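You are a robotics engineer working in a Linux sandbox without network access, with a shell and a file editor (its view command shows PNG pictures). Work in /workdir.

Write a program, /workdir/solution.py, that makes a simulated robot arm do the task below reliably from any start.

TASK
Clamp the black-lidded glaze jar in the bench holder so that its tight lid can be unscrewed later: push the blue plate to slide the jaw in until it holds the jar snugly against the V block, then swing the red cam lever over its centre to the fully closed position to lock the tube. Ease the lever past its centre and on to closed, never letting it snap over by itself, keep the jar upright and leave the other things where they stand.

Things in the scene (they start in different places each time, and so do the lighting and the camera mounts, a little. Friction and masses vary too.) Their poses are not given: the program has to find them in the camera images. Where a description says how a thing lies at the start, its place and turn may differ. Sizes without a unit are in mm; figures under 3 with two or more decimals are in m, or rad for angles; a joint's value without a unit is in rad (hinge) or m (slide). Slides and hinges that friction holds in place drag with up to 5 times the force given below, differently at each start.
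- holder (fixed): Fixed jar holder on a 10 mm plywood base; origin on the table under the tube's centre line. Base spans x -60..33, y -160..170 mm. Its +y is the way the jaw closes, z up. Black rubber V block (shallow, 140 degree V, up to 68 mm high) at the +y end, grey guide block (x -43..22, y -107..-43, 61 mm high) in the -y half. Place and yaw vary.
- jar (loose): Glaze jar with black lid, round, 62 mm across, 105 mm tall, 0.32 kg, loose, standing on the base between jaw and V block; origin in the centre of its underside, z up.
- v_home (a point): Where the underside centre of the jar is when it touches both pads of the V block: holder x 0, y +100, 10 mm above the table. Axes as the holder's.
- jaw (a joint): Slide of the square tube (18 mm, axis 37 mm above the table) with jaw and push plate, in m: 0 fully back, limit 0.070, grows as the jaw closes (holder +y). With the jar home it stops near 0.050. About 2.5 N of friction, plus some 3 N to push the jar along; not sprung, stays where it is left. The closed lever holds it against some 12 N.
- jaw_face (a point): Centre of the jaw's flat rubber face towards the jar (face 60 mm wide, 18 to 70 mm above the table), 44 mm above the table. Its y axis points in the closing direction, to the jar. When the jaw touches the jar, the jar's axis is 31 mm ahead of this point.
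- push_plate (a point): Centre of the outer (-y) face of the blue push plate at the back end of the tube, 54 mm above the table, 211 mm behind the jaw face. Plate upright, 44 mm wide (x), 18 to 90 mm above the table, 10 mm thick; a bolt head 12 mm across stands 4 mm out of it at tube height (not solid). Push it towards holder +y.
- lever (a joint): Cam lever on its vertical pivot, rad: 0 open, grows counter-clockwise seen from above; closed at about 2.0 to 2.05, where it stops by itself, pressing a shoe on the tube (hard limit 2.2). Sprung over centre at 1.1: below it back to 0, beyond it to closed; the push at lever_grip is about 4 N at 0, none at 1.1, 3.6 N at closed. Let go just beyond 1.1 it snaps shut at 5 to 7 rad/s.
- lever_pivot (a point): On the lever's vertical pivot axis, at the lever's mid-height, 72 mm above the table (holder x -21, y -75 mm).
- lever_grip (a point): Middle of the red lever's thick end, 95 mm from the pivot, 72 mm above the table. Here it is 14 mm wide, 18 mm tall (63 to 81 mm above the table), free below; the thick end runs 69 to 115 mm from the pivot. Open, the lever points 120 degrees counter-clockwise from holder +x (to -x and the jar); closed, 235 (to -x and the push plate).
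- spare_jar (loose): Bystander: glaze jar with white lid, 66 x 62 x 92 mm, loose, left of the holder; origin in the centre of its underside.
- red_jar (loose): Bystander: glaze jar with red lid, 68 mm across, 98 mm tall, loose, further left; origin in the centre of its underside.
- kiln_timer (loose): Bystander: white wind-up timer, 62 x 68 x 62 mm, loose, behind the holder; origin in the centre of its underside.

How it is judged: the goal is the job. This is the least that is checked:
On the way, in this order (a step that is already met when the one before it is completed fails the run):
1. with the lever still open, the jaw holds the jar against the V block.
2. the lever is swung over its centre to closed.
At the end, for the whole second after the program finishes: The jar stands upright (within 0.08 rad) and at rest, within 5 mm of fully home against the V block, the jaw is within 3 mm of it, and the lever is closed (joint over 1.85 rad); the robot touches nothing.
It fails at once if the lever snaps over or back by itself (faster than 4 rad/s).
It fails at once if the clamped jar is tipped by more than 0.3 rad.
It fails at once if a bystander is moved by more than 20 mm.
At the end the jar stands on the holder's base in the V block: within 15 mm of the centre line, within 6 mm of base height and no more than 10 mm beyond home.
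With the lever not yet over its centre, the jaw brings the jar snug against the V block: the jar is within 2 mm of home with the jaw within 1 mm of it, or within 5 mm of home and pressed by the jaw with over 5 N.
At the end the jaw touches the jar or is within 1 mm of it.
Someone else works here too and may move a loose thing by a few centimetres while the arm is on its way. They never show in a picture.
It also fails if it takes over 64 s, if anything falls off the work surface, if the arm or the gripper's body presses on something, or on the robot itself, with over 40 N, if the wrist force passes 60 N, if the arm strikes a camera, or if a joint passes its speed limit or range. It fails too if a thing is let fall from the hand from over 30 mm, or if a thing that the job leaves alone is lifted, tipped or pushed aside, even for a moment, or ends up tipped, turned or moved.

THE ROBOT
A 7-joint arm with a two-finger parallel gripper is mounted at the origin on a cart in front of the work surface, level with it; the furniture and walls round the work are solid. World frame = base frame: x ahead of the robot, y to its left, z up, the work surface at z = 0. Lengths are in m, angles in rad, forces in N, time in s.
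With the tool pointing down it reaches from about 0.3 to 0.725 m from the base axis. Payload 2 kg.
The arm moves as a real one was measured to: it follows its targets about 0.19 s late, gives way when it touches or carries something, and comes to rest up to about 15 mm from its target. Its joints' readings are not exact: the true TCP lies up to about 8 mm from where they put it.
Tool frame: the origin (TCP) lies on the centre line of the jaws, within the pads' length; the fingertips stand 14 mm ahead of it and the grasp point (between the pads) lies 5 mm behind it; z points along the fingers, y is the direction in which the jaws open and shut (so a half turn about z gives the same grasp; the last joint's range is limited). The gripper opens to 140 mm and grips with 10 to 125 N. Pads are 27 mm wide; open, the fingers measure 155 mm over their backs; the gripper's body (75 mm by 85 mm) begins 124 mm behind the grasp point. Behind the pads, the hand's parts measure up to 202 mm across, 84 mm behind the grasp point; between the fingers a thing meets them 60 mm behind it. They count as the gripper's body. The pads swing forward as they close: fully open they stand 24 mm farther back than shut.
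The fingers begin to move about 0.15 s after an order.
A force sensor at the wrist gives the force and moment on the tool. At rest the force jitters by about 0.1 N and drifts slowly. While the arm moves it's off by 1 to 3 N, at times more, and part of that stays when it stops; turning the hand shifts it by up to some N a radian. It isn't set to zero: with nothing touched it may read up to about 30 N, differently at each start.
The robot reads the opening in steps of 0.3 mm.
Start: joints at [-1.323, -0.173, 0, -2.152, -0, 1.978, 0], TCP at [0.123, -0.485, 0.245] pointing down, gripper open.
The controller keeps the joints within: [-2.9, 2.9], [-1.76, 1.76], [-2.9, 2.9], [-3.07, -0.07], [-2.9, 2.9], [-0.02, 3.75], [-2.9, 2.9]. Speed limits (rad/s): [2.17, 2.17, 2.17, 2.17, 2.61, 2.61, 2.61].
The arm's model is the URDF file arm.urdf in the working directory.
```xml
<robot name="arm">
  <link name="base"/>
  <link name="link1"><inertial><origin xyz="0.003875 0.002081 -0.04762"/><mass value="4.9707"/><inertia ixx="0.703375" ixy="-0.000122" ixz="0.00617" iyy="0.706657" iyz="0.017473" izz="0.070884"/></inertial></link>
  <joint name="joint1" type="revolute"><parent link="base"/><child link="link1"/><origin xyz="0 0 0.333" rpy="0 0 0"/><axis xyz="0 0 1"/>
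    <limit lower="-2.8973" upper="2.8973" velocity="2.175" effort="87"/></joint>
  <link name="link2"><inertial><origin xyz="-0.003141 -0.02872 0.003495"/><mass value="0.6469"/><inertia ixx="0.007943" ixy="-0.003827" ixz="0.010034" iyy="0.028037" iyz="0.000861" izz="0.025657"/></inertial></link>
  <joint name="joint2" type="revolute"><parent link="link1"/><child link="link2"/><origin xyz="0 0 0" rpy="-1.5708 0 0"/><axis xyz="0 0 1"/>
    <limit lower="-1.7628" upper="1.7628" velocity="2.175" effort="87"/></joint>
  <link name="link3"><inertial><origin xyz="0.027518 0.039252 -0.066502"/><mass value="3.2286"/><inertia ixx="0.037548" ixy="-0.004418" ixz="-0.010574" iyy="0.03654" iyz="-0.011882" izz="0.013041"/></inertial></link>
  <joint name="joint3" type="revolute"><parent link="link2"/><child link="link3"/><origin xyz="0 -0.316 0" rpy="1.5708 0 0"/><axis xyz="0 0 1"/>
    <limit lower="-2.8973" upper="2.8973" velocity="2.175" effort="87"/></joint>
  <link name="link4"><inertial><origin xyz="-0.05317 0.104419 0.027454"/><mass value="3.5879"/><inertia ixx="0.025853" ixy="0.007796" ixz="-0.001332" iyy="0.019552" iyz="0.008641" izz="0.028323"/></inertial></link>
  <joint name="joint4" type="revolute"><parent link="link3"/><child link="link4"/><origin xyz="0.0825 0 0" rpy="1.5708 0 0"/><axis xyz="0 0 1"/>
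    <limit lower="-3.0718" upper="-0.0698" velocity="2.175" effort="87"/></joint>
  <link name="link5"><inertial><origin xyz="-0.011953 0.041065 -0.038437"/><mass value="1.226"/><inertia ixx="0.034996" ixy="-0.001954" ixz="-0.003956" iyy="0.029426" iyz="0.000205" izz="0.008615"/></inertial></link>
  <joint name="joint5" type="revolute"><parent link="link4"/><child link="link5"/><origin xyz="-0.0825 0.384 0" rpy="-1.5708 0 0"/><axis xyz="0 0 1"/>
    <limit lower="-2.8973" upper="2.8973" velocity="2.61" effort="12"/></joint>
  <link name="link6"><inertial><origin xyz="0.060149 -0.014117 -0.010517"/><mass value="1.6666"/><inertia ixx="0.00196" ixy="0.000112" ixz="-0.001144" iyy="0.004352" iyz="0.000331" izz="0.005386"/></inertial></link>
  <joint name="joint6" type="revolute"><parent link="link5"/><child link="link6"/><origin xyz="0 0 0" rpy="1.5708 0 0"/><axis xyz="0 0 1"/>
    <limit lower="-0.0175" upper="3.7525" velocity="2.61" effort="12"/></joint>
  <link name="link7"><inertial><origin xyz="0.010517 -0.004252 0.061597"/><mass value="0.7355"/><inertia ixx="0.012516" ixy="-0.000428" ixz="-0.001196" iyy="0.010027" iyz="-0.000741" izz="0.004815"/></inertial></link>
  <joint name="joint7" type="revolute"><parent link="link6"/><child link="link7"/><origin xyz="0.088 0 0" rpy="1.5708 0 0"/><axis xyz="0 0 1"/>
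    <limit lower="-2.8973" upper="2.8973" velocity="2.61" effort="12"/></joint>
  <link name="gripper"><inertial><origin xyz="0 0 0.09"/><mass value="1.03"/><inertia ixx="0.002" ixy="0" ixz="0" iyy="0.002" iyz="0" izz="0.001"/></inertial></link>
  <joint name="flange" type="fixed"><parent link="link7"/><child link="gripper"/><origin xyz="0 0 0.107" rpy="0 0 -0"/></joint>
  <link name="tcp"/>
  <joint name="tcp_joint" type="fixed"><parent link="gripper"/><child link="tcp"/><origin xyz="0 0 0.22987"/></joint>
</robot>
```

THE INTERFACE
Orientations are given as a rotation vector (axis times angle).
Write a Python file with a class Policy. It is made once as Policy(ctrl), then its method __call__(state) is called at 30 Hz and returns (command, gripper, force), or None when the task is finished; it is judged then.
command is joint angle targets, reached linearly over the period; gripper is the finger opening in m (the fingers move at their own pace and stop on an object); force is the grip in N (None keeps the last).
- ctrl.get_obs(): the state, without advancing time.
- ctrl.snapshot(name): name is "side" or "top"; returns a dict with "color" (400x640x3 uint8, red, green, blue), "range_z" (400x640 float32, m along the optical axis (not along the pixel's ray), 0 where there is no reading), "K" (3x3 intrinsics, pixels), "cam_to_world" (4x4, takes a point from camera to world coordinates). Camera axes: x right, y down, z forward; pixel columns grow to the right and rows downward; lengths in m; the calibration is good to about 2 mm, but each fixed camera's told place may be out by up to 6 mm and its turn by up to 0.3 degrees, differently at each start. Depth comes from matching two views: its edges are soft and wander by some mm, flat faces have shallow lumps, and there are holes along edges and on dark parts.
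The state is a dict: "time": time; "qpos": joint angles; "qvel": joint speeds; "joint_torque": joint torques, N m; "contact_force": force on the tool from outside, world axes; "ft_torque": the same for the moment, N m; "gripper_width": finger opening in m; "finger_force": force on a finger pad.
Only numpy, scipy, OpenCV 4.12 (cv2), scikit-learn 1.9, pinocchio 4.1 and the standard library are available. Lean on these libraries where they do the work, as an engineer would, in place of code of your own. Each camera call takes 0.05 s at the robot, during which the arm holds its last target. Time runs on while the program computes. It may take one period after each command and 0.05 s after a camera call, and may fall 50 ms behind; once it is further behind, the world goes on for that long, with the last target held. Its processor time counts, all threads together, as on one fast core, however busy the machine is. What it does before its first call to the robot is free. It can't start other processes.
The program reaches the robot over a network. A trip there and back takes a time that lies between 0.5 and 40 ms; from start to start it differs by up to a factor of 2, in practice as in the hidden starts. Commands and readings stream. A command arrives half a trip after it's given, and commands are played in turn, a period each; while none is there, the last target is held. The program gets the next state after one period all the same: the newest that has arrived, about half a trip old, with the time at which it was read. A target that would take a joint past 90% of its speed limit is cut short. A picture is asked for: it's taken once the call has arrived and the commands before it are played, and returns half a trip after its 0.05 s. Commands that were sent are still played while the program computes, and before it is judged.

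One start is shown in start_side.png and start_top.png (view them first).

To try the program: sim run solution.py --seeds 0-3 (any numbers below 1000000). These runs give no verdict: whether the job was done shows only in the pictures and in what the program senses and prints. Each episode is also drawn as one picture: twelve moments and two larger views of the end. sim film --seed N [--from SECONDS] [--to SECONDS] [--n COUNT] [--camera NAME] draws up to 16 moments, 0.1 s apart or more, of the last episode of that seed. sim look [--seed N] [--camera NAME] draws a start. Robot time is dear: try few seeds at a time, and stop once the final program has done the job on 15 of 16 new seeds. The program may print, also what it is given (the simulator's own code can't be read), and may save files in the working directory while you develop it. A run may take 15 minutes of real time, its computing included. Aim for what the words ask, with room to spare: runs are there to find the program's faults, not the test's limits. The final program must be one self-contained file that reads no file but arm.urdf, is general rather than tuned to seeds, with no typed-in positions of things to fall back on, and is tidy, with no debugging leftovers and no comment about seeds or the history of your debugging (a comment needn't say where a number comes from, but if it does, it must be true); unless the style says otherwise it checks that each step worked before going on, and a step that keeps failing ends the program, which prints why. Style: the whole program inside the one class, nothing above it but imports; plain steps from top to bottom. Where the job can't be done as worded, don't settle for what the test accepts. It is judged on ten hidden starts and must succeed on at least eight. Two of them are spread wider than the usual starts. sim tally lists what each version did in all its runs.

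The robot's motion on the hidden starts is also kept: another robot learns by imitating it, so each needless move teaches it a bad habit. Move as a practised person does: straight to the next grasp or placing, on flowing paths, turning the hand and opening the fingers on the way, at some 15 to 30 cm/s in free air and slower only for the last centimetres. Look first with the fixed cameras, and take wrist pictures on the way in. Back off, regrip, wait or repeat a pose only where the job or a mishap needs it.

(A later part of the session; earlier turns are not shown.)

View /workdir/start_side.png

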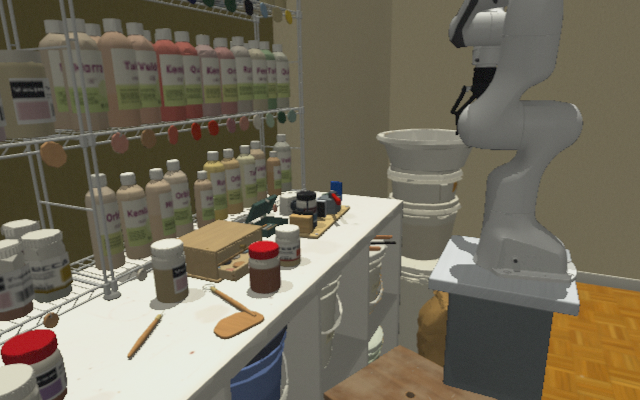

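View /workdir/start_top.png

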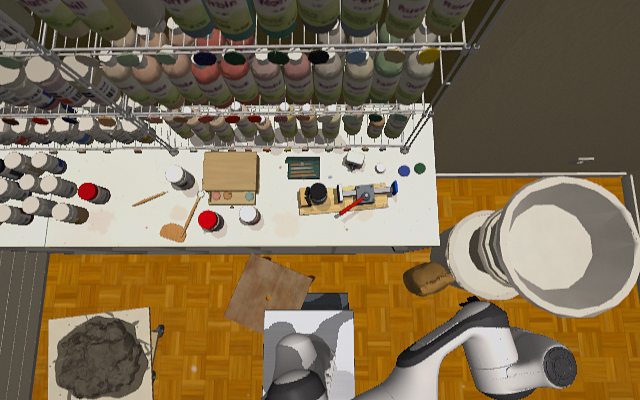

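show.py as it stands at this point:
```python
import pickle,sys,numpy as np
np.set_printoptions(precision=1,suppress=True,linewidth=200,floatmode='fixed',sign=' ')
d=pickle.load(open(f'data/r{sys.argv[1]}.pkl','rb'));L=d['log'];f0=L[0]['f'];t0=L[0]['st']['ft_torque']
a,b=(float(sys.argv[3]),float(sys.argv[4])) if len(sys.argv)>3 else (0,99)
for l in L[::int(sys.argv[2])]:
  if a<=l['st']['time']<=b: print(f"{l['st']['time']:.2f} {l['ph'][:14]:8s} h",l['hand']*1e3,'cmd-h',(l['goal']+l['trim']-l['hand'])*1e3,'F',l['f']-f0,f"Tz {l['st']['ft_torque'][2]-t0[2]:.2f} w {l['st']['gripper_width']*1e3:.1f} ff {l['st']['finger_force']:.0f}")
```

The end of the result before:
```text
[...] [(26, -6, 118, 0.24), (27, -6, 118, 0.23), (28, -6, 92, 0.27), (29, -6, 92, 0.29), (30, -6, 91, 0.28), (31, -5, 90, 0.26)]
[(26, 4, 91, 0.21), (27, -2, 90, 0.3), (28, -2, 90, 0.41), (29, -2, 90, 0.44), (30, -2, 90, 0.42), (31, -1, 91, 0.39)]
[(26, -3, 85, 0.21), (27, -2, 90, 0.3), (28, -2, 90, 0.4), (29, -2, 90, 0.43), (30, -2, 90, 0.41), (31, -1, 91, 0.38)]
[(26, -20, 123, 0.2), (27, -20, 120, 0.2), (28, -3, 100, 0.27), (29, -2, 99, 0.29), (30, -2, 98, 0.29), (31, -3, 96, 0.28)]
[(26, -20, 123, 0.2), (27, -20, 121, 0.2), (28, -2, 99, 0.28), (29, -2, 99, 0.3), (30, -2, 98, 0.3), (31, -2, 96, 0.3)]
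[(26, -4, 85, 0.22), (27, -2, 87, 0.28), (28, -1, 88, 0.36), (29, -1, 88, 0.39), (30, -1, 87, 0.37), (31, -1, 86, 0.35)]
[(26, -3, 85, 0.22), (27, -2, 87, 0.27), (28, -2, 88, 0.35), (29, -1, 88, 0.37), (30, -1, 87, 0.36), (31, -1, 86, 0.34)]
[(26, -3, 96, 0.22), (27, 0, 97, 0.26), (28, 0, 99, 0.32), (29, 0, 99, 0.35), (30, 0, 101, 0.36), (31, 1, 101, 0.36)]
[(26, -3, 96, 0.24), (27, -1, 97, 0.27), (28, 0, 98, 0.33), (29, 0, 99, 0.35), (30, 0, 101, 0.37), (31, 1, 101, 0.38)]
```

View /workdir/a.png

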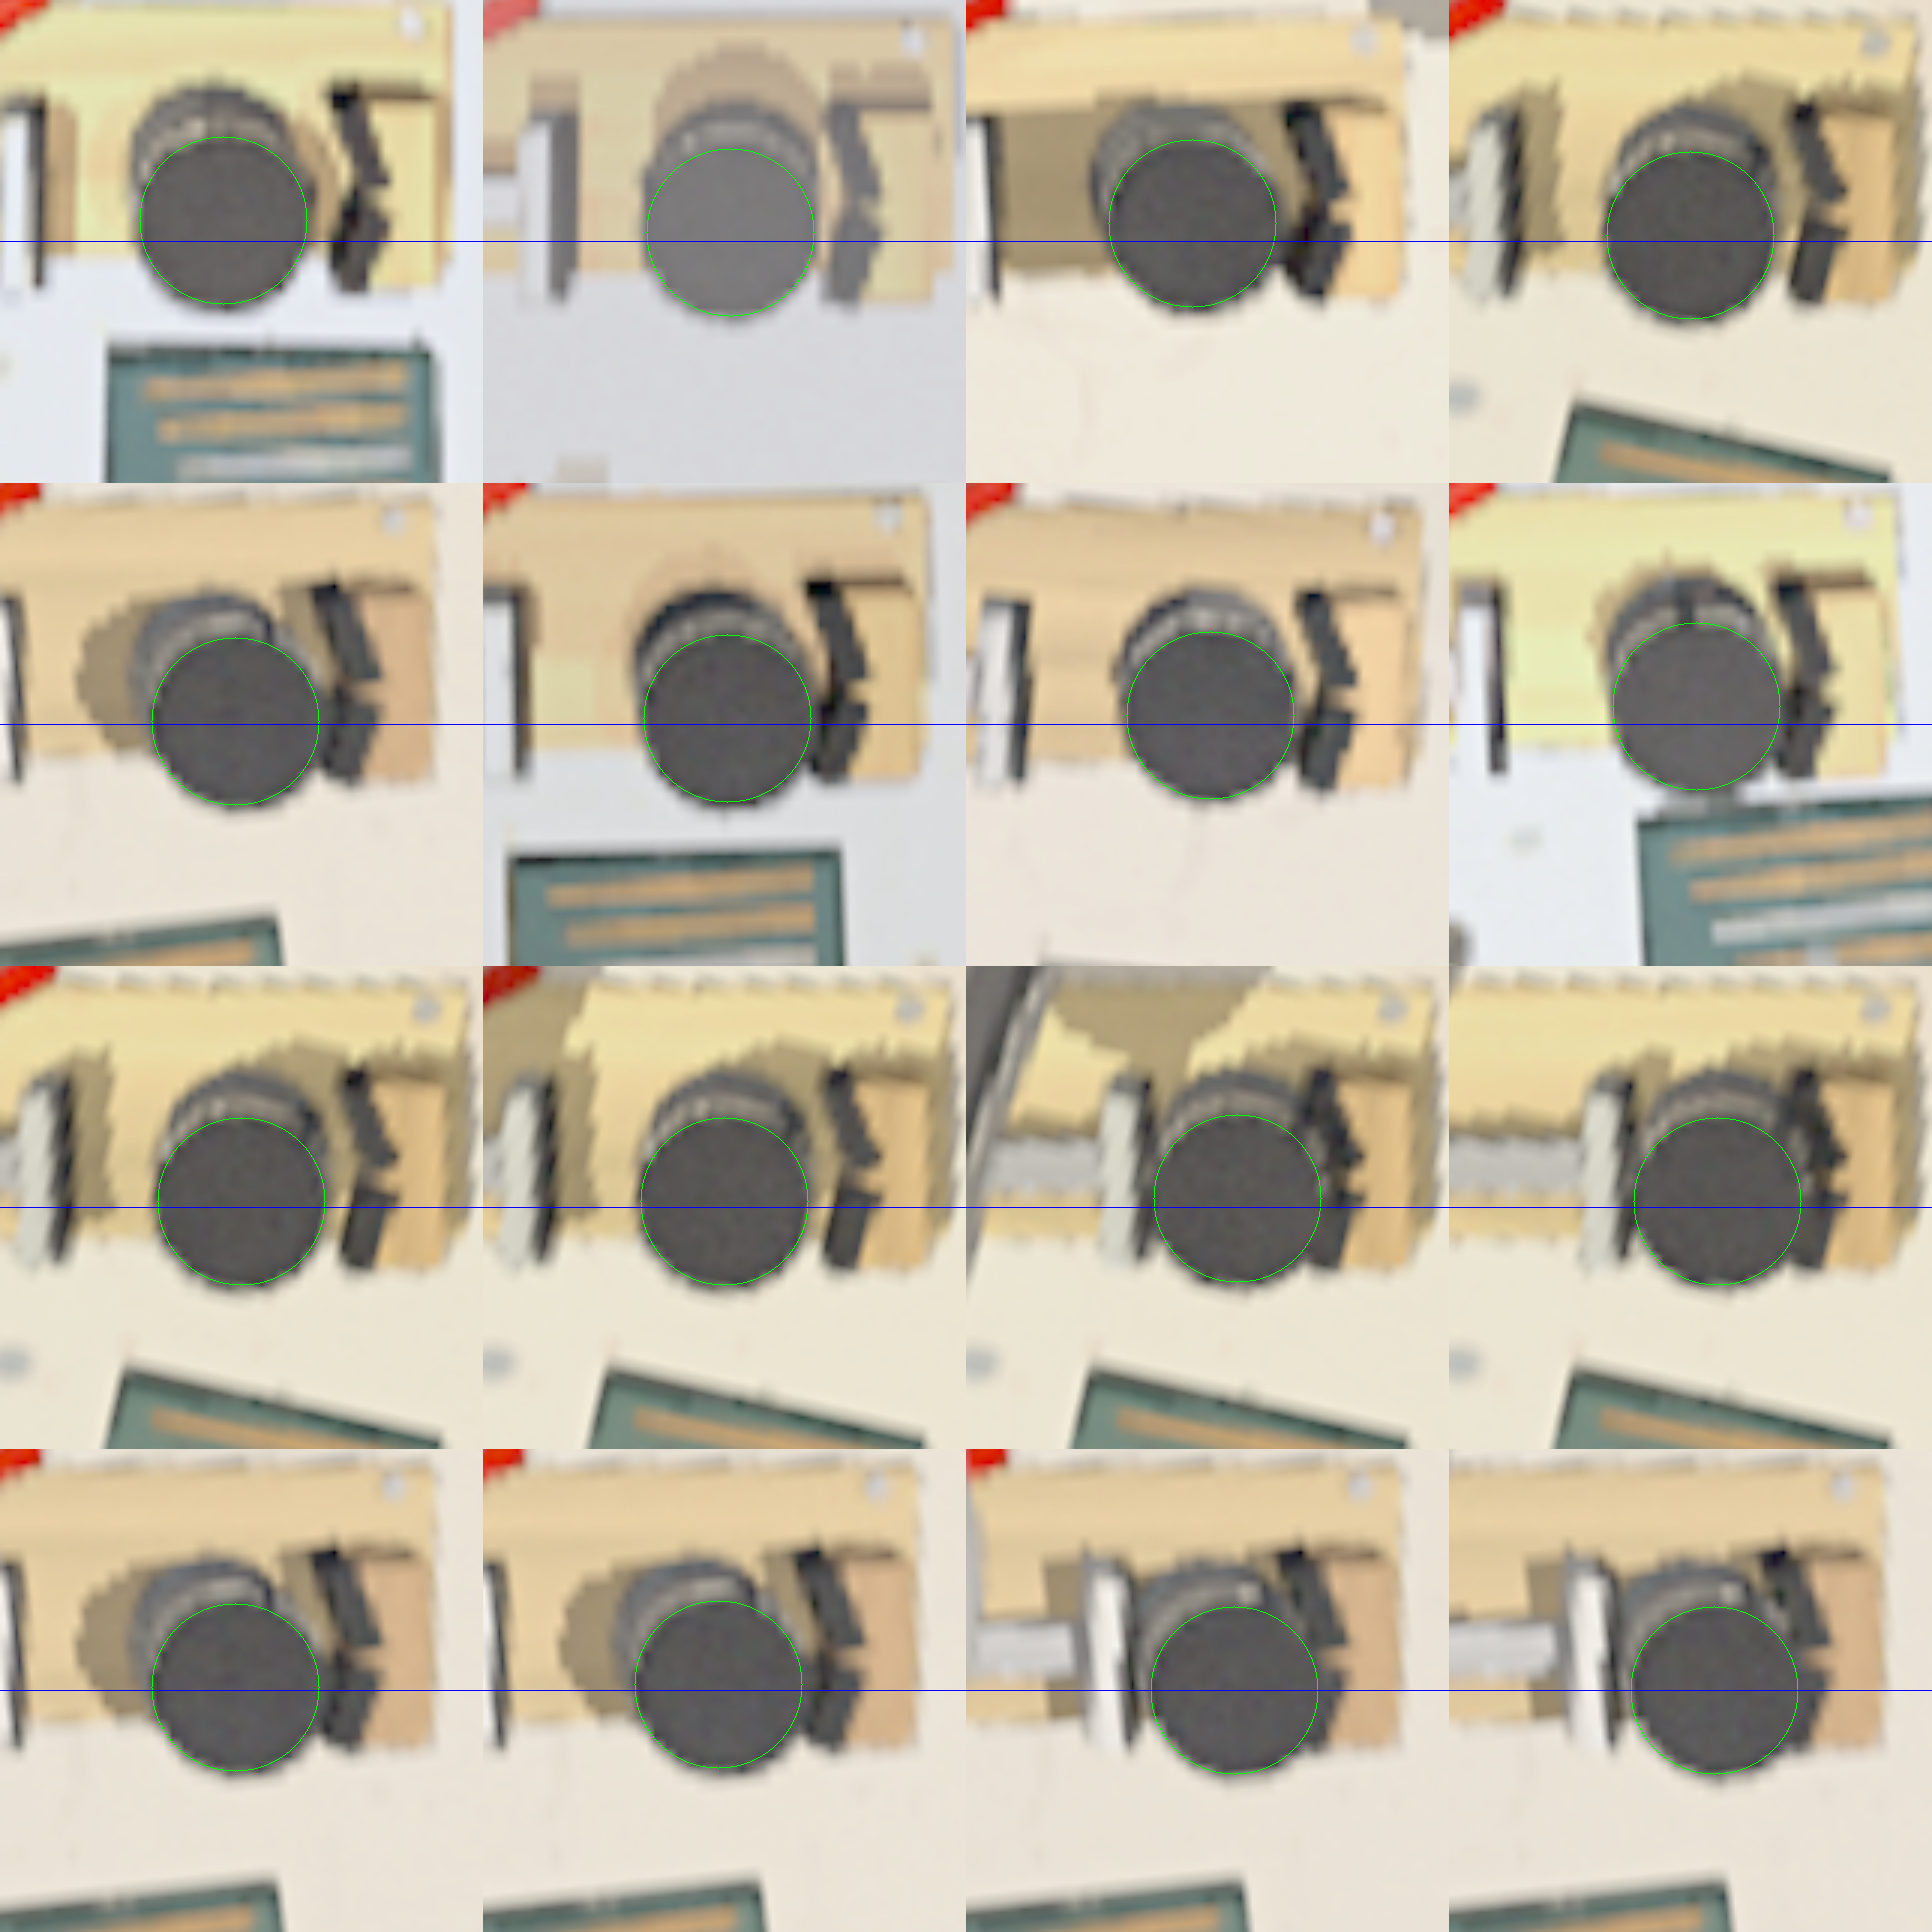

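```bash
cd /workdir; cat > solution.py <<'E'
import cv2
import numpy as np
import pinocchio as pin
from scipy.interpolate import BSpline


class Policy:
    """Clamps the glaze jar: pushes the jaw home, then leads the cam lever to closed.

    Hand poses are [x, y, z, yaw] in the holder's frame with the tool pointing down;
    yaw is the direction in which the fingers open, from the holder's x axis.
    """

    DT = 1 / 30
    LAG = 7                  # periods from a target to the reading that shows it
    STIFFNESS = 400          # N/m, of the arm when it pushes sideways
    HALF_PAD = 0.0135

    JAR_HOME = 0.100         # y of the jar's axis in the V block
    PLATE_HOME = -0.142      # y of the plate's outer face when the jaw holds the jar there
    PUSH_Z = 0.065
    PIVOT = np.array([-0.021, -0.075, 0.072])
    LEVER_OPEN = np.radians(120)
    LEVER_CLOSED = 2.05
    RED_MIDDLE = 0.066       # from the pivot to the middle of the lever's red part
    GRIP_RADIUS = 0.092      # from the pivot to the middle of its thick end
    GRIP_FORCE = 25

    def __init__(self, ctrl):
        self.ctrl = ctrl
        self.model = pin.buildModelFromUrdf("arm.urdf")
        self.data = self.model.createData()
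        self.tcp = self.model.getFrameId("tcp")
        self.steps = self.job()

    def __call__(self, state):
        self.state = state
        try:
            return next(self.steps, None)
        except RuntimeError as reason:
            print("Stopped:", reason)
            return None

    # ---- The job ----

    def job(self):
        self.holder, plate_y = self.find_holder()
        self.q = self.state["qpos"].copy()
        self.goal = self.hand()
        self.trail = [self.goal] * self.LAG
        self.trim = np.zeros(4)
        self.width = 0.0

        yield from self.reach_plate(plate_y)
        stop_y = yield from self.push_jaw_home(plate_y)
        # Where the jaw stopped shows how far camera and arm disagree along the tube.
        pivot = self.PIVOT + [0, stop_y + self.HALF_PAD - self.PLATE_HOME, 0]
        yield from self.grasp_lever(pivot)
        yield from self.close_lever(pivot)
        yield from self.let_go()
        if not any(self.lever_looks_closed() for _ in range(3)):
            raise RuntimeError("the lever is not seen in its closed position")
        print("The jar is clamped and the lever is closed.")

    def reach_plate(self, plate_y):
        """Bring the shut fingers down behind the blue plate."""
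        for gap in (0.025, 0.045):
            y = plate_y - self.HALF_PAD - gap
            if (yield from self.move([[0, y - 0.012, 0.17, 0], [0, y, self.PUSH_Z, 0]])):
                return
            yield from self.rise(0.05)
        raise RuntimeError("something is in the way behind the push plate")

    def push_jaw_home(self, plate_y):
        """Push until the jaw stalls with the jar in the V block; returns the hand's y there."""
        zero = self.force()[1]
        pose = self.goal.copy()
        load, touch_y = 0.0, self.hand()[1]
        for limit in (25, 35):
            while load < limit and self.hand()[1] < self.PLATE_HOME + 0.025:
                load += 0.4 * (zero - self.force()[1] - load)
                if load < 1.5:
                    touch_y = self.hand()[1]
                pose[1] += 0.05 * self.DT
                # Leading by part of the arm's give keeps it from dwelling on the tube's friction.
                yield self.command(pose + [0, 0.6 * load / self.STIFFNESS, 0, 0])
            stop_y = self.hand()[1]
            full_stroke = abs((stop_y - touch_y) - (self.PLATE_HOME - plate_y)) < 0.005
            home = load >= limit and (self.jar_looks_home() or full_stroke)
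            if home:
                break

        for relaxed in np.linspace(self.goal, [0, stop_y, self.PUSH_Z, 0], 8)[1:]:
            yield self.command(relaxed)
        if not home:
            yield from self.move([self.goal + [0, -0.03, 0, 0], self.goal + [0, -0.03, 0.07, 0]])
            raise RuntimeError("the jaw does not bring the jar home against the V block")
        return stop_y

    def grasp_lever(self, pivot):
        """Arc from the plate over to the lever and take its thick end between the pads."""
        grasp = self.on_lever(pivot, 0)
        y = self.goal[1]
        leave_plate = [[0, y - 0.025, 0.08, 0], [-0.03, y - 0.015, 0.145, 0.1]]
        for opening in (0.07, 0.09):
            path = leave_plate + [grasp + [0, 0, 0.09, 0], grasp + [0, 0, 0.04, 0], grasp]
            if (yield from self.move(path, opening)):
                while self.width > 0:
                    self.width = max(0.0, self.width - 0.13 * self.DT)
                    yield self.command(grasp, free=self.state["gripper_width"] > 0.04)
                for _ in range(15):
                    yield self.command(grasp)
                    pinched = self.state["finger_force"] > 0.6 * self.GRIP_FORCE
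                    if pinched and self.holds_lever():
                        return
                yield from self.let_go()
            else:
                yield from self.rise(0.04)
            leave_plate = []
        raise RuntimeError("the lever could not be grasped")

    def close_lever(self, pivot):
        """Lead the lever over its centre and keep hold of it until it rests at closed."""
        for end in (self.LEVER_CLOSED, self.LEVER_CLOSED + 0.15):
            yield from self.swing(pivot, end)
            if not self.holds_lever():
                yield from self.let_go()
                raise RuntimeError("the lever slipped from the fingers")
            if self.lever_angle(self.hand()) > 1.93:
                return
        yield from self.swing(pivot, 0)
        yield from self.let_go()
        raise RuntimeError("the lever jams before it is closed")

    def let_go(self):
        """Open gently, so that the sprung lever can only follow a finger, and lift clear."""
        relaxed = self.hand()
        self.width = self.state["gripper_width"]
        for pose in np.linspace(self.goal, relaxed, 10):
            self.width += 0.06 * self.DT
            yield self.command(pose)
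        yield from self.rise(0.07, 0.05)

    # ---- Motion ----

    def move(self, points, opening=None, guarded=True):
        """Follow one smooth curve led by the points; False if the hand lands on something."""
        points = np.vstack([self.goal, points])
        curve = BSpline(np.r_[0, 0, np.linspace(0, 1, len(points) - 1), 1, 1], points, 2)
        u = np.linspace(0, 1, 200)
        way = np.r_[0, np.cumsum(np.linalg.norm(np.diff(curve(u)[:, :3], axis=0), axis=1))]
        zero = self.force()[2]
        for share in self.ease(way[-1] / 0.24 + 0.35):
            if guarded and self.goal[2] < self.trail[-self.LAG][2] and self.force()[2] - zero > 9:
                return False
            if opening is not None:
                self.width = min(opening, self.width + 0.07 * self.DT)
            yield self.command(curve(np.interp(share * way[-1], way, u)), free=guarded)
        return True

    def rise(self, height, opening=None):
        """Go straight up from where the hand is."""
        up = np.array([0, 0, height, 0])
        yield from self.move([self.hand() + up / 2, self.hand() + up], opening, guarded=False)

    def swing(self, pivot, end):
        """Turn the hand about the pivot with the lever in it, and let the arm catch up."""
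        start = self.lever_angle(self.goal)
        for share in np.r_[self.ease(abs(end - start) + 0.2), np.ones(self.LAG)]:
            yield self.command(self.on_lever(pivot, start + share * (end - start)))

    def ease(self, duration):
        """Share of the way at each period, from rest to rest."""
        t = np.linspace(0, 1, round(duration / self.DT) + 1)[1:]
        return t * t * (3 - 2 * t)

    def command(self, goal, free=False):
        """Order for one period. In free air a bounded trim makes up for the joints' friction."""
        self.goal = np.array(goal, float)
        if free:
            self.trim += 0.12 * (self.trail[-self.LAG] - self.hand())
        self.trim = np.clip(0.92 * self.trim, -0.008, 0.008)
        self.trail.append(self.goal)
        aim = self.goal + self.trim
        pose = self.holder * pin.SE3(pin.rpy.rpyToMatrix(np.pi, 0, aim[3] - np.pi / 2), aim[:3])
        for _ in range(3):
            pin.framesForwardKinematics(self.model, self.data, self.q)
            error = pin.log6(self.data.oMf[self.tcp].actInv(pose)).vector
            jacobian = pin.computeFrameJacobian(self.model, self.data, self.q, self.tcp)
            jacobian[:, 2] = 0  # joint 3 stays put, which keeps the elbow up
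            self.q = self.q + np.linalg.lstsq(jacobian, error, rcond=1e-2)[0]
        return self.q, self.width, self.GRIP_FORCE

    # ---- Hand and lever ----

    def hand(self):
        pin.framesForwardKinematics(self.model, self.data, self.state["qpos"])
        pose = self.holder.actInv(self.data.oMf[self.tcp])
        yaw = np.arctan2(pose.rotation[1, 0], pose.rotation[0, 0]) + np.pi / 2
        return np.r_[pose.translation, yaw]

    def force(self):
        return self.holder.rotation.T @ self.state["contact_force"]

    def on_lever(self, pivot, angle):
        """Hand pose that holds the lever's thick end at this lever angle."""
        heading = self.LEVER_OPEN + angle
        x, y = pivot[:2] + self.GRIP_RADIUS * np.array([np.cos(heading), np.sin(heading)])
        return np.array([x, y, pivot[2] - 0.006, heading - np.pi / 2])

    def lever_angle(self, pose):
        return pose[3] + np.pi / 2 - self.LEVER_OPEN

    def holds_lever(self):
        return 0.008 < self.state["gripper_width"] < 0.019

    # ---- Cameras ----

    def find_holder(self):
        """Holder pose and y of the plate's outer face, from a red bar with a blue plate to match."""
        for _ in range(3):
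            shot = self.ctrl.snapshot("top")
            red, blue = self.red_and_blue(shot)
            plates = [self.on_plane(shot, blob, 0.054).mean(0) for blob in self.blobs(blue, 12)]
            for blob in self.blobs(red, 40):
                points = self.on_plane(shot, blob, self.PIVOT[2])
                spread, axes = np.linalg.eigh(np.cov(points[:, :2].T))
                width, length = np.sqrt(12 * np.abs(spread))
                if not (0.08 < length < 0.13 and width < 0.026):
                    continue
                for along in (axes[:, 1], -axes[:, 1]):
                    heading = np.arctan2(along[1], along[0])
                    for plate in plates:
                        x, y, _ = self.holder_at(points.mean(0), heading).actInv(plate)
                        if abs(x) < 0.02 and -0.205 < y < -0.125:
                            # The plate belongs on the centre line: split the difference in yaw.
                            heading += 0.5 * x / np.linalg.norm(plate - points.mean(0))
                            return self.holder_at(points.mean(0), heading), y - 0.005
        raise RuntimeError("no holder with an open red lever and a blue plate is in view")

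    def holder_at(self, red_middle, heading):
        """Holder pose for an open lever with this middle and heading in the world."""
        turn = pin.rpy.rpyToMatrix(0, 0, heading - self.LEVER_OPEN)
        pivot = red_middle - self.RED_MIDDLE * np.array([np.cos(heading), np.sin(heading), 0])
        return pin.SE3(turn, pivot - turn @ self.PIVOT)

    def jar_looks_home(self):
        """Find the lid as a dark disc in a 1 mm plan view at its height."""
        shot = self.ctrl.snapshot("top")
        x, y = np.mgrid[-80:81, 10:171] * 0.001
        pixels = self.to_pixels(shot, np.dstack([x, y, np.full(x.shape, 0.115)]))
        plan = cv2.remap(shot["color"], pixels, None, cv2.INTER_LINEAR)
        light = np.log(plan.max(2) + 5.0)
        light = np.minimum(light, np.percentile(light, 5) + 0.5)
        radius = np.hypot(*np.mgrid[-32:33, -32:33])
        lid, rim = radius <= 28, (radius > 29) & (radius < 32)
        best = cv2.filter2D(light, -1, rim / rim.sum() - lid / lid.sum()).argmax()
        return abs(x.flat[best]) < 0.015 and abs(y.flat[best] - self.JAR_HOME) < 0.0055

    def lever_looks_closed(self):
        """Look from the side, as the arm hides the lever from above."""
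        shot = self.ctrl.snapshot("side")
        red, _ = self.red_and_blue(shot)
        thick_end = self.on_lever(self.PIVOT, self.LEVER_CLOSED)[:2]
        u, v = self.to_pixels(shot, np.r_[thick_end, self.PIVOT[2]]).round().astype(int)
        return red[v - 5:v + 6, u - 5:u + 6].sum() >= 8

    def to_pixels(self, shot, points):
        to_camera = np.linalg.inv(shot["cam_to_world"]) @ self.holder.homogeneous
        rays = (points @ to_camera[:3, :3].T + to_camera[:3, 3]) @ shot["K"].T
        return (rays[..., :2] / rays[..., 2:]).astype(np.float32)

    @staticmethod
    def on_plane(shot, pixels, z):
        """World points where the pixels' rays meet the level plane at height z."""
        camera = shot["cam_to_world"]
        rays = np.c_[pixels, np.ones(len(pixels))] @ np.linalg.inv(shot["K"]).T @ camera[:3, :3].T
        return camera[:3, 3] + rays * (z - camera[2, 3]) / rays[:, 2:]

    @staticmethod
    def red_and_blue(shot):
        r, g, b = np.moveaxis(shot["color"].astype(np.float32), 2, 0)
        red = (r > 1.9 * g) & (r > 1.9 * b) & (r > 45) & (g - b < 0.2 * r)
        blue = (b > 1.5 * r) & (b > 1.2 * g) & (b - r > 20)
        return red, blue

    @staticmethod
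    def blobs(mask, least):
        """Pixel columns and rows of each small patch in the mask."""
        count, labels, stats, _ = cv2.connectedComponentsWithStats(mask.astype(np.uint8))
        sizes = stats[:, cv2.CC_STAT_AREA]
        return [np.argwhere(labels == i)[:, ::-1] for i in range(1, count) if least <= sizes[i] < 400]
E
cat >> wrap.txt <<'E'
    def jar_looks_home(s):
        import sys
        f = sys._getframe(1).f_locals; out = {}
        def tr(fr, ev, arg):
            if ev == 'return' and fr.f_code.co_name == 'jar_looks_home': out.update(fr.f_locals)
        r = super().jar_looks_home()
        print('holder', s.holder.translation.round(3), round(float(pin.rpy.matrixToRpy(s.holder.rotation)[2]), 2), 'jar home', r, 'stroke err mm %.1f' % (1e3 * (f['stop_y'] - f['touch_y'] - s.PLATE_HOME + f['plate_y'])), 'offset mm %.1f' % (1e3 * (f['stop_y'] + .1555)))
        return r
E
cat solution.py wrap.txt > dev.py; sim run dev.py --seeds 1-3; python show.py 297305 3
```

```text
seed 1: ran (12.42 s)
  peaks (forces smoothed over 0.04 s; joint_speed as a share of its limit): {'wrist_N': 33.3, 'joint_speed': 0.59}
  printed:
    holder [ 0.557 -0.094  0.   ] 0.21 jar home True stroke err mm 1.5 offset mm -12.2
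    The jar is clamped and the lever is closed.
    log 297305
seed 2: ran (12.17 s)
  peaks (forces smoothed over 0.04 s; joint_speed as a share of its limit): {'wrist_N': 32.36, 'joint_speed': 0.64}
  printed:
    holder [ 0.503 -0.036  0.   ] -0.08 jar home True stroke err mm 0.5 offset mm -4.8
    The jar is clamped and the lever is closed.
    log 283577
seed 3: ran (13.82 s)
  peaks (forces smoothed over 0.04 s; joint_speed as a share of its limit): {'wrist_N': 34.55, 'joint_speed': 0.61}
  printed:
    holder [ 0.527 -0.086  0.   ] 0.09 jar home True stroke err mm 1.8 offset mm 2.3
    The jar is clamped and the lever is closed.
    log 298827
seed 1 drawn, picture: /workdir/pics/film_13_1.png
seed 2 drawn, picture: /workdir/pics/film_13_2.png
seed 3 drawn, picture: /workdir/pics/film_13_3.png
3 run
0.00 reach_plate/mo h [-507.0 -291.0  244.7   36.9] cmd-h [ 0.3  0.0 -0.0 -0.0] F [ 0.0  0.0  0.0] Tz 0.00 w 139.9 ff 0
0.17 reach_plate/mo h [-507.0 -291.0  244.7   36.9] cmd-h [ 3.9  0.4 -0.6 -0.3] F [ 0.0  0.1  0.0] Tz -0.00 w 139.9 ff 0
0.27 reach_plate/mo h [-507.1 -290.9  244.6   36.9] cmd-h [11.7  1.3 -1.7 -0.9] F [-0.1  0.1 -0.2] Tz -0.00 w 137.7 ff 0
0.37 reach_plate/mo h [-506.5 -290.7  244.3   38.2] cmd-h [22.9  2.3 -3.1 -3.1] F [-0.6 -0.1 -0.3] Tz -0.01 w 113.5 ff 0
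0.47 reach_plate/mo h [-502.8 -289.8  243.5   42.7] cmd-h [ 35.2   3.0  -4.5 -10.2] F [-0.7  0.3  0.3] Tz -0.02 w 88.4 ff 0
0.57 reach_plate/mo h [-494.2 -288.1  242.2   44.7] cmd-h [ 46.1   3.3  -6.1 -15.7] F [-0.0  0.5  0.9] Tz -0.00 w 63.6 ff 0
0.67 reach_plate/mo h [-480.3 -285.6  240.5   44.7] cmd-h [ 54.1   2.8  -8.0 -19.5] F [-1.1  0.3 -1.0] Tz -0.01 w 38.5 ff 0
0.77 reach_plate/mo h [-461.8 -283.0  238.4   43.7] cmd-h [ 59.4   2.4 -10.1 -21.9] F [-0.0  0.8 -0.4] Tz -0.00 w 13.4 ff 0
0.87 reach_plate/mo h [-440.1 -280.6  235.7   42.0] cmd-h [ 62.8   2.4 -12.1 -22.2] F [-0.5  0.5 -0.6] Tz -0.02 w 0.0 ff 0
0.97 reach_plate/mo h [-416.5 -278.1  232.0   40.0] cmd-h [ 65.6   2.6 -13.8 -22.1] F [ 0.8  0.1  0.0] Tz -0.00 w 0.0 ff 0
1.07 reach_plate/mo h [-391.8 -275.0  227.3   38.2] cmd-h [ 68.6   2.6 -14.7 -22.4] F [-1.2 -0.0  0.3] Tz -0.00 w 0.0 ff 0
1.17 reach_plate/mo h [-366.4 -271.1  221.3   36.4] cmd-h [ 72.2   1.7 -14.5 -22.7] F [-1.4 -0.4 -1.2] Tz -0.00 w 0.0 ff 0
1.27 reach_plate/mo h [-340.4 -266.2  214.5   34.6] cmd-h [ 76.3  -0.3 -13.6 -23.1] F [ 0.4  0.8  0.2] Tz 0.01 w 0.0 ff 0
1.37 reach_plate/mo h [-313.3 -261.5  208.2   32.6] cmd-h [ 80.0  -2.4 -13.7 -23.3] F [ 0.9  0.7  1.1] Tz 0.01 w 0.0 ff 0
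1.47 reach_plate/mo h [-284.8 -257.5  202.8   30.6] cmd-h [ 82.7  -3.6 -15.4 -23.5] F [ 0.7  1.0 -1.1] Tz -0.00 w 0.0 ff 0
1.57 reach_plate/mo h [-255.3 -254.0  197.5   28.6] cmd-h [ 83.8  -4.1 -18.4 -23.6] F [-0.2  0.9 -0.5] Tz 0.01 w 0.0 ff 0
1.67 reach_plate/mo h [-225.2 -250.8  191.6   26.5] cmd-h [ 83.3  -4.1 -21.8 -23.6] F [-1.2  1.9  0.0] Tz -0.01 w 0.0 ff 0
1.77 reach_plate/mo h [-195.2 -247.5  184.6   24.4] cmd-h [ 81.3  -3.8 -25.0 -23.5] F [-0.9  1.1  0.5] Tz -0.01 w 0.0 ff 0
1.87 reach_plate/mo h [-165.8 -244.1  176.2   22.3] cmd-h [ 77.8  -3.6 -27.3 -23.3] F [ 0.0  0.5  3.2] Tz 0.01 w 0.0 ff 0
1.97 reach_plate/mo h [-137.6 -240.5  166.5   20.2] cmd-h [ 73.4  -3.7 -28.8 -22.9] F [ 0.6  1.6  0.7] Tz 0.01 w 0.0 ff 0
2.07 reach_plate/mo h [-111.1 -236.9  155.8   18.1] cmd-h [ 68.2  -3.9 -29.7 -22.4] F [ 0.3  0.5 -0.1] Tz 0.00 w 0.0 ff 0
2.17 reach_plate/mo h [ -86.6 -233.3  144.5   16.1] cmd-h [ 61.9  -4.3 -30.3 -21.7] F [ 1.5  0.7 -0.9] Tz 0.00 w 0.0 ff 0
2.27 reach_plate/mo h [ -64.5 -230.0  132.8   14.2] cmd-h [ 54.1  -4.8 -30.9 -20.9] F [ 1.6 -0.1  0.7] Tz -0.00 w 0.0 ff 0
2.37 reach_plate/mo h [ -45.0 -226.9  120.8   12.5] cmd-h [ 44.7  -5.4 -31.1 -19.9] F [ 1.3  0.5  0.6] Tz 0.01 w 0.0 ff 0
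2.47 reach_plate/mo h [ -28.6 -224.3  108.4   11.0] cmd-h [ 34.0  -6.0 -29.8 -18.8] F [ 0.7 -0.4 -0.1] Tz 0.02 w 0.0 ff 0
2.57 reach_plate/mo h [ -15.9 -222.2   95.7    9.8] cmd-h [ 23.2  -6.7 -25.7 -17.8] F [ 1.1  0.5 -0.9] Tz -0.00 w 0.0 ff 0
2.67 reach_plate/mo h [  -7.3 -220.8   83.1    8.9] cmd-h [ 14.5  -7.1 -17.9 -16.9] F [ 0.9  0.4  0.8] Tz 0.01 w 0.0 ff 0
2.77 push_jaw_home h [  -2.7 -220.1   72.1    8.1] cmd-h [  8.8  -5.3  -7.5 -15.4] F [ 0.2  0.5 -0.1] Tz 0.00 w 0.0 ff 0
2.87 push_jaw_home h [  -1.3 -220.1   64.1    7.2] cmd-h [  6.1   1.0   0.6 -12.9] F [ 0.7  0.6 -0.8] Tz 0.02 w 0.0 ff 0
2.97 push_jaw_home h [  -1.1 -220.0   60.6    6.8] cmd-h [  4.8   7.2   4.1 -11.2] F [-0.4  0.1 -0.7] Tz 0.00 w 0.0 ff 0
3.07 push_jaw_home h [   0.1 -219.3   60.6    7.0] cmd-h [  2.8  12.6   4.2 -10.5] F [-0.3 -0.1  0.2] Tz 0.00 w 0.0 ff 0
3.17 push_jaw_home h [   2.2 -216.8   60.2    8.0] cmd-h [  0.0  15.8   4.7 -10.7] F [ 0.2 -0.3  0.2] Tz 0.01 w 0.0 ff 0
3.27 push_jaw_home h [   4.0 -212.2   59.1    9.4] cmd-h [ -2.2  16.5   5.8 -11.5] F [ 0.3  0.1 -0.5] Tz -0.01 w 0.0 ff 0
3.37 push_jaw_home h [   4.6 -208.9   58.6   10.7] cmd-h [ -3.3  22.7   6.3 -12.3] F [-0.9 -3.8 -1.4] Tz 0.04 w -0.0 ff 2
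3.47 push_jaw_home h [   4.6 -208.7   58.7    8.9] cmd-h [ -3.5  30.1   6.3 -10.2] F [-0.3 -5.5 -1.3] Tz 0.00 w -0.0 ff 3
3.57 push_jaw_home h [   4.6 -208.3   58.7    6.7] cmd-h [-3.7 38.4  6.2 -7.7] F [-0.3 -7.9 -2.1] Tz -0.01 w -0.0 ff 4
3.67 push_jaw_home h [   4.7 -208.0   58.9    5.3] cmd-h [-4.0 47.3  6.1 -6.1] F [  0.2 -10.7  -2.6] Tz -0.06 w 0.0 ff 5
3.77 push_jaw_home h [   4.8 -204.7   59.0    3.8] cmd-h [-4.3 50.8  6.0 -4.4] F [  0.2 -10.7  -2.5] Tz -0.04 w -0.0 ff 5
3.87 push_jaw_home h [   4.9 -197.7   59.0    3.5] cmd-h [-4.5 49.5  6.0 -4.0] F [ -0.6 -10.9  -2.5] Tz -0.05 w -0.0 ff 5
3.97 push_jaw_home h [   5.0 -189.4   58.9    4.2] cmd-h [-4.7 45.7  6.0 -4.5] F [ -0.5 -10.3  -3.6] Tz -0.05 w -0.0 ff 5
4.07 push_jaw_home h [   5.1 -181.7   58.9    4.8] cmd-h [-4.8 42.2  6.1 -5.0] F [ 0.5 -9.7 -2.4] Tz -0.04 w -0.0 ff 5
4.17 push_jaw_home h [   5.2 -176.1   58.9    5.0] cmd-h [-5.0 42.7  6.1 -5.2] F [  0.2 -10.7  -2.6] Tz -0.04 w -0.0 ff 6
4.27 push_jaw_home h [   5.3 -172.1   58.9    4.6] cmd-h [-5.1 44.7  6.1 -4.7] F [  1.0 -11.6  -2.5] Tz -0.05 w -0.0 ff 6
4.37 push_jaw_home h [   5.4 -167.9   58.9    3.9] cmd-h [-5.2 45.9  6.1 -4.1] F [  0.9 -11.8  -1.9] Tz -0.06 w -0.0 ff 6
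4.47 push_jaw_home h [   5.5 -167.7   59.0    3.4] cmd-h [-5.4 54.9  6.0 -3.6] F [  1.0 -15.7  -4.2] Tz -0.06 w -0.0 ff 8
4.57 push_jaw_home h [   5.6 -167.7   59.1    2.0] cmd-h [-5.6 63.5  5.9 -2.1] F [  1.2 -18.1  -4.2] Tz -0.09 w -0.0 ff 9
4.67 push_jaw_home h [   5.8 -167.7   59.3    0.5] cmd-h [-5.7 73.1  5.7 -0.6] F [  1.0 -21.4  -5.0] Tz -0.11 w -0.0 ff 11
4.77 push_jaw_home h [   6.0 -167.7   59.4   -0.9] cmd-h [-5.9 82.8  5.6  0.9] F [  1.0 -24.4  -5.4] Tz -0.14 w -0.0 ff 12
4.87 push_jaw_home h [   6.1 -167.7   59.6   -2.6] cmd-h [-6.1 76.7  5.4  2.6] F [  1.2 -28.2  -6.1] Tz -0.17 w -0.0 ff 14
5.06 push_jaw_home h [   6.4 -168.0   60.0   -6.4] cmd-h [-6.4 38.6  5.0  6.4] F [  1.2 -32.4  -7.5] Tz -0.26 w -0.0 ff 16
5.16 push_jaw_home h [   6.0 -169.0   60.2   -8.0] cmd-h [-6.0  1.3  4.8  8.0] F [  6.0 -19.8  -7.7] Tz -0.10 w -0.0 ff 10
5.26 grasp_lever/mo h [   5.5 -169.7   60.2  -12.5] cmd-h [-7.3  7.3  8.0 16.0] F [ 6.0 -6.7 -5.5] Tz 0.00 w -0.0 ff 4
5.36 grasp_lever/mo h [   1.4 -169.3   61.1  -12.4] cmd-h [-4.5 -0.0 13.8 21.3] F [ 1.3 -2.2 -0.6] Tz 0.00 w -0.0 ff 1
5.46 grasp_lever/mo h [  -4.0 -169.1   63.4  -10.3] cmd-h [-0.7 -9.5 23.3 30.4] F [-0.0  0.1 -0.3] Tz 0.01 w 6.0 ff 0
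5.56 grasp_lever/mo h [  -7.0 -171.5   67.1   -5.0] cmd-h [ -1.9 -12.6  36.7  45.9] F [ 1.0  0.3 -0.4] Tz 0.01 w 13.0 ff 0
5.66 grasp_lever/mo h [  -8.5 -177.5   74.3    4.6] cmd-h [-7.7 -5.6 49.8 68.6] F [ 0.7  0.3 -0.9] Tz 0.00 w 20.0 ff 0
5.76 grasp_lever/mo h [ -10.3 -185.1   85.7   20.5] cmd-h [-14.9  17.3  54.9 109.5] F [ 0.3  0.3 -1.2] Tz 0.00 w 27.0 ff 0
5.86 grasp_lever/mo h [ -14.0 -190.0  101.7   46.4] cmd-h [-20.1  46.6  49.7 150.6] F [ 0.7 -1.7 -0.1] Tz -0.02 w 34.0 ff 0
5.96 grasp_lever/mo h [ -18.0 -187.0  120.6   89.0] cmd-h [-25.3  73.1  35.9 177.4] F [-1.0 -1.9 -0.7] Tz -0.01 w 41.0 ff 0
6.06 grasp_lever/mo h [ -21.3 -172.8  137.8  145.7] cmd-h [-31.7  91.8  20.9 189.1] F [ 0.6 -2.6  2.5] Tz -0.03 w 48.0 ff 0
6.16 grasp_lever/mo h [ -25.7 -147.6  149.3  211.1] cmd-h [-37.1  94.6   8.1 191.0] F [ 1.5 -0.9  0.3] Tz -0.04 w 55.0 ff 0
6.26 grasp_lever/mo h [ -33.0 -113.5  154.7  280.7] cmd-h [-36.3  87.2  -2.0 186.2] F [ 1.3  0.8  2.2] Tz -0.06 w 62.0 ff 0
6.36 grasp_lever/mo h [-43.1 -77.5 155.9 350.9] cmd-h [-31.1  74.2 -14.6 171.7] F [ 0.2  1.8 -0.0] Tz -0.09 w 69.0 ff 0
6.46 grasp_lever/mo h [-52.9 -45.6 153.5 417.8] cmd-h [-22.1  45.5 -35.6 113.8] F [ 0.5  0.7 -0.3] Tz -0.12 w 70.0 ff 0
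6.56 grasp_lever/mo h [-61.2 -19.4 146.0 475.1] cmd-h [-13.4  18.1 -48.4  56.5] F [-0.1  3.3  1.8] Tz -0.09 w 70.0 ff 0
6.66 grasp_lever/mo h [-67.6  -3.8 130.7 506.0] cmd-h [ -5.7   0.8 -49.9  25.6] F [-0.7  1.7  0.7] Tz -0.11 w 70.0 ff 0
6.76 grasp_lever/mo h [-73.6   0.9 111.0 517.3] cmd-h [  3.2  -7.2 -42.6  14.3] F [-0.1  0.5  0.5] Tz -0.13 w 70.0 ff 0
6.86 grasp_lever/mo h [-77.4   0.7  92.1 521.1] cmd-h [ 10.6  -9.9 -29.9   9.8] F [ 0.2  1.5 -0.8] Tz -0.12 w 70.0 ff 0
6.96 grasp_lever h [-77.8  -1.7  76.6 522.1] cmd-h [ 14.3  -9.2 -14.8   7.7] F [-1.3  1.3 -0.5] Tz -0.11 w 70.0 ff 0
7.06 grasp_lever h [-76.7  -4.4  65.3 521.7] cmd-h [15.5 -6.9 -2.4  7.2] F [ 0.3 -0.3 -1.4] Tz -0.12 w 70.0 ff 0
7.16 grasp_lever h [-75.4  -6.1  59.5 520.7] cmd-h [15.6 -5.0  5.7  7.8] F [-0.2  1.0 -1.1] Tz -0.13 w 63.6 ff 0
7.26 grasp_lever h [-72.5  -7.5  58.9 520.6] cmd-h [13.1 -2.9  8.6  7.8] F [ 0.0 -0.1 -0.8] Tz -0.12 w 50.6 ff 0
7.36 grasp_lever h [-68.7  -9.3  61.3 520.6] cmd-h [ 8.3 -0.3  7.1  7.3] F [-0.8  0.1  0.6] Tz -0.13 w 37.5 ff 0
7.46 grasp_lever h [-65.7 -10.7  63.6 520.5] cmd-h [ 3.8  1.5  4.3  6.5] F [ 2.4  4.2 -0.8] Tz -0.20 w 24.5 ff 2
7.56 close_lever/sw h [-62.8  -8.6  64.2 521.8] cmd-h [-0.3 -0.3  3.2  5.7] F [ 6.4  3.0 -4.5] Tz 0.15 w 13.4 ff 26
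7.66 close_lever/sw h [-61.7  -8.0  64.1 522.8] cmd-h [-3.8 -1.4  3.0 23.3] F [ 1.1  1.6  0.5] Tz -0.35 w 13.4 ff 25
7.76 close_lever/sw h [-61.7  -8.0  64.2 522.7] cmd-h [-7.6 -3.2  2.7 63.2] F [ 1.7  1.5  0.3] Tz -0.34 w 13.4 ff 25
7.86 close_lever/sw h [-61.8  -8.1  64.1 527.4] cmd-h [-12.5  -6.1   2.6 117.4] F [-0.5  1.8  1.8] Tz -0.55 w 13.4 ff 25
7.96 close_lever/sw h [-63.5  -9.2  64.1 549.4] cmd-h [-16.7  -9.3   2.5 171.3] F [-0.5  2.9  3.9] Tz -0.58 w 13.4 ff 26
8.06 close_lever/sw h [-67.1 -11.4  64.1 594.3] cmd-h [-19.4 -12.7   2.3 217.1] F [-1.0  4.3  2.9] Tz -0.54 w 13.4 ff 25
8.16 close_lever/sw h [-72.0 -15.0  64.1 659.2] cmd-h [-21.0 -16.4   2.2 255.7] F [ 0.8  2.3  2.1] Tz -0.49 w 13.4 ff 25
8.26 close_lever/sw h [-77.8 -19.9  64.1 741.1] cmd-h [-21.3 -20.1   2.2 287.8] F [-0.1  2.6  1.9] Tz -0.47 w 13.4 ff 25
8.36 close_lever/sw h [-84.1 -26.2  64.1 837.3] cmd-h [-20.3 -23.7   2.1 314.1] F [ 0.2  3.0  1.1] Tz -0.43 w 13.4 ff 25
8.46 close_lever/sw h [-90.4 -33.9  64.1 945.6] cmd-h [-18.3 -27.1   2.1 334.8] F [ 1.8  2.8  0.2] Tz -0.41 w 13.4 ff 25
8.56 close_lever/sw h [ -96.2  -43.1   64.1 1063.5] cmd-h [-15.3 -29.8   2.0 350.0] F [ 1.6  3.5  0.4] Tz -0.39 w 13.4 ff 25
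8.66 close_lever/sw h [-101.2  -53.5   64.2 1188.9] cmd-h [-11.5 -31.8   1.9 359.8] F [ 4.1  1.7 -5.3] Tz -0.38 w 13.4 ff 25
8.76 close_lever/sw h [-104.9  -64.7   64.1 1318.8] cmd-h [ -7.3 -33.0   2.0 365.2] F [ 7.6 -0.2 -5.1] Tz -0.39 w 13.4 ff 25
8.86 close_lever/sw h [-107.1  -76.4   64.2 1450.9] cmd-h [ -3.0 -33.3   1.9 366.3] F [ 6.6 -1.4 -4.3] Tz -0.48 w 13.4 ff 25
8.96 close_lever/sw h [-107.7  -88.6   64.2 1584.0] cmd-h [  1.2 -32.4   1.9 362.1] F [ 5.1  0.4 -3.7] Tz -0.45 w 13.4 ff 25
9.06 close_lever/sw h [-106.7 -100.8   64.2 1718.0] cmd-h [  4.9 -30.4   1.8 350.7] F [ 6.1 -0.7 -3.7] Tz -0.41 w 13.4 ff 25
9.16 close_lever/sw h [-104.2 -112.5   64.3 1849.4] cmd-h [  7.9 -27.6   1.7 333.5] F [ 4.8  0.3 -2.3] Tz -0.42 w 13.4 ff 25
9.26 close_lever/sw h [-100.4 -123.2   64.4 1974.6] cmd-h [ 10.0 -24.4   1.6 312.0] F [ 5.4  0.1 -2.4] Tz -0.40 w 13.4 ff 25
9.36 close_lever/sw h [ -95.6 -132.9   64.5 2092.8] cmd-h [ 11.0 -20.7   1.5 284.7] F [ 4.1 -1.3 -2.4] Tz -0.40 w 13.4 ff 25
9.46 close_lever/sw h [ -90.2 -141.3   64.5 2202.2] cmd-h [ 10.8 -17.0   1.5 251.4] F [ 4.1  0.5 -2.9] Tz -0.36 w 13.4 ff 25
9.56 close_lever/sw h [ -84.5 -148.3   64.6 2300.7] cmd-h [  9.5 -13.3   1.4 212.2] F [ 4.7  0.1 -1.4] Tz -0.31 w 13.4 ff 25
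9.66 close_lever/sw h [ -79.1 -154.0   64.6 2386.0] cmd-h [  7.0  -9.8   1.4 167.2] F [ 3.8 -1.2 -1.6] Tz -0.26 w 13.4 ff 25
9.76 close_lever/sw h [ -74.6 -158.0   64.7 2454.9] cmd-h [  4.0  -6.7   1.3 117.4] F [ 3.3 -0.4 -0.2] Tz -0.39 w 13.4 ff 25
9.86 close_lever/sw h [ -71.4 -160.6   64.8 2502.5] cmd-h [ 1.0 -4.1  1.2 71.1] F [ 3.0  0.2 -0.2] Tz -0.50 w 13.4 ff 25
9.96 close_lever/sw h [ -69.7 -162.1   64.8 2529.4] cmd-h [-0.8 -2.7  1.2 44.2] F [ 2.7  1.5 -0.2] Tz -0.60 w 13.4 ff 26
10.06 let_go   h [ -68.9 -162.6   64.7 2540.6] cmd-h [-1.6 -2.2  1.3 33.0] F [ 3.5  2.2  1.2] Tz -0.55 w 13.4 ff 26
10.16 let_go   h [ -68.5 -162.9   64.8 2546.0] cmd-h [-1.4 -1.2  0.8 16.6] F [ 3.3  1.7  0.3] Tz -0.61 w 13.4 ff 25
10.26 let_go   h [ -68.5 -162.8   64.7 2547.3] cmd-h [-0.9 -0.5  0.4  4.3] F [ 0.8  1.5  1.2] Tz -0.26 w 14.6 ff 1
10.36 let_go   h [ -70.1 -162.0   64.2 2548.9] cmd-h [ 1.2 -0.6  0.6 -8.3] F [ 0.1  0.8  0.1] Tz -0.24 w 20.7 ff 0
10.46 let_go/rise/mo h [ -70.3 -162.0   64.0 2548.7] cmd-h [ 1.2 -0.5  5.4 -7.0] F [ 0.2  0.8  0.2] Tz -0.25 w 26.7 ff 0
10.56 let_go/rise/mo h [ -70.3 -162.0   63.8 2548.7] cmd-h [ 0.9 -0.4 17.3 -4.6] F [ 0.2  0.8 -0.0] Tz -0.25 w 32.8 ff 0
10.66 let_go/rise/mo h [ -70.4 -162.0   64.3 2548.6] cmd-h [ 0.6 -0.2 32.4 -2.2] F [-0.2  0.8 -0.3] Tz -0.26 w 39.4 ff 0
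10.76 let_go/rise/mo h [ -69.9 -162.4   67.8 2548.6] cmd-h [-0.1  0.3 45.0 -0.5] F [-0.3  1.2 -1.6] Tz -0.26 w 46.4 ff 0
10.86 let_go/rise/mo h [ -69.0 -163.3   77.2 2548.4] cmd-h [-1.1  1.3 48.9  0.3] F [-0.2  1.4 -0.4] Tz -0.24 w 49.9 ff 0
10.96 let_go/rise/mo h [ -68.1 -164.3   92.2 2548.1] cmd-h [-2.1  2.2 41.4  0.7] F [ 0.2  1.0  1.4] Tz -0.25 w 49.9 ff 0
```

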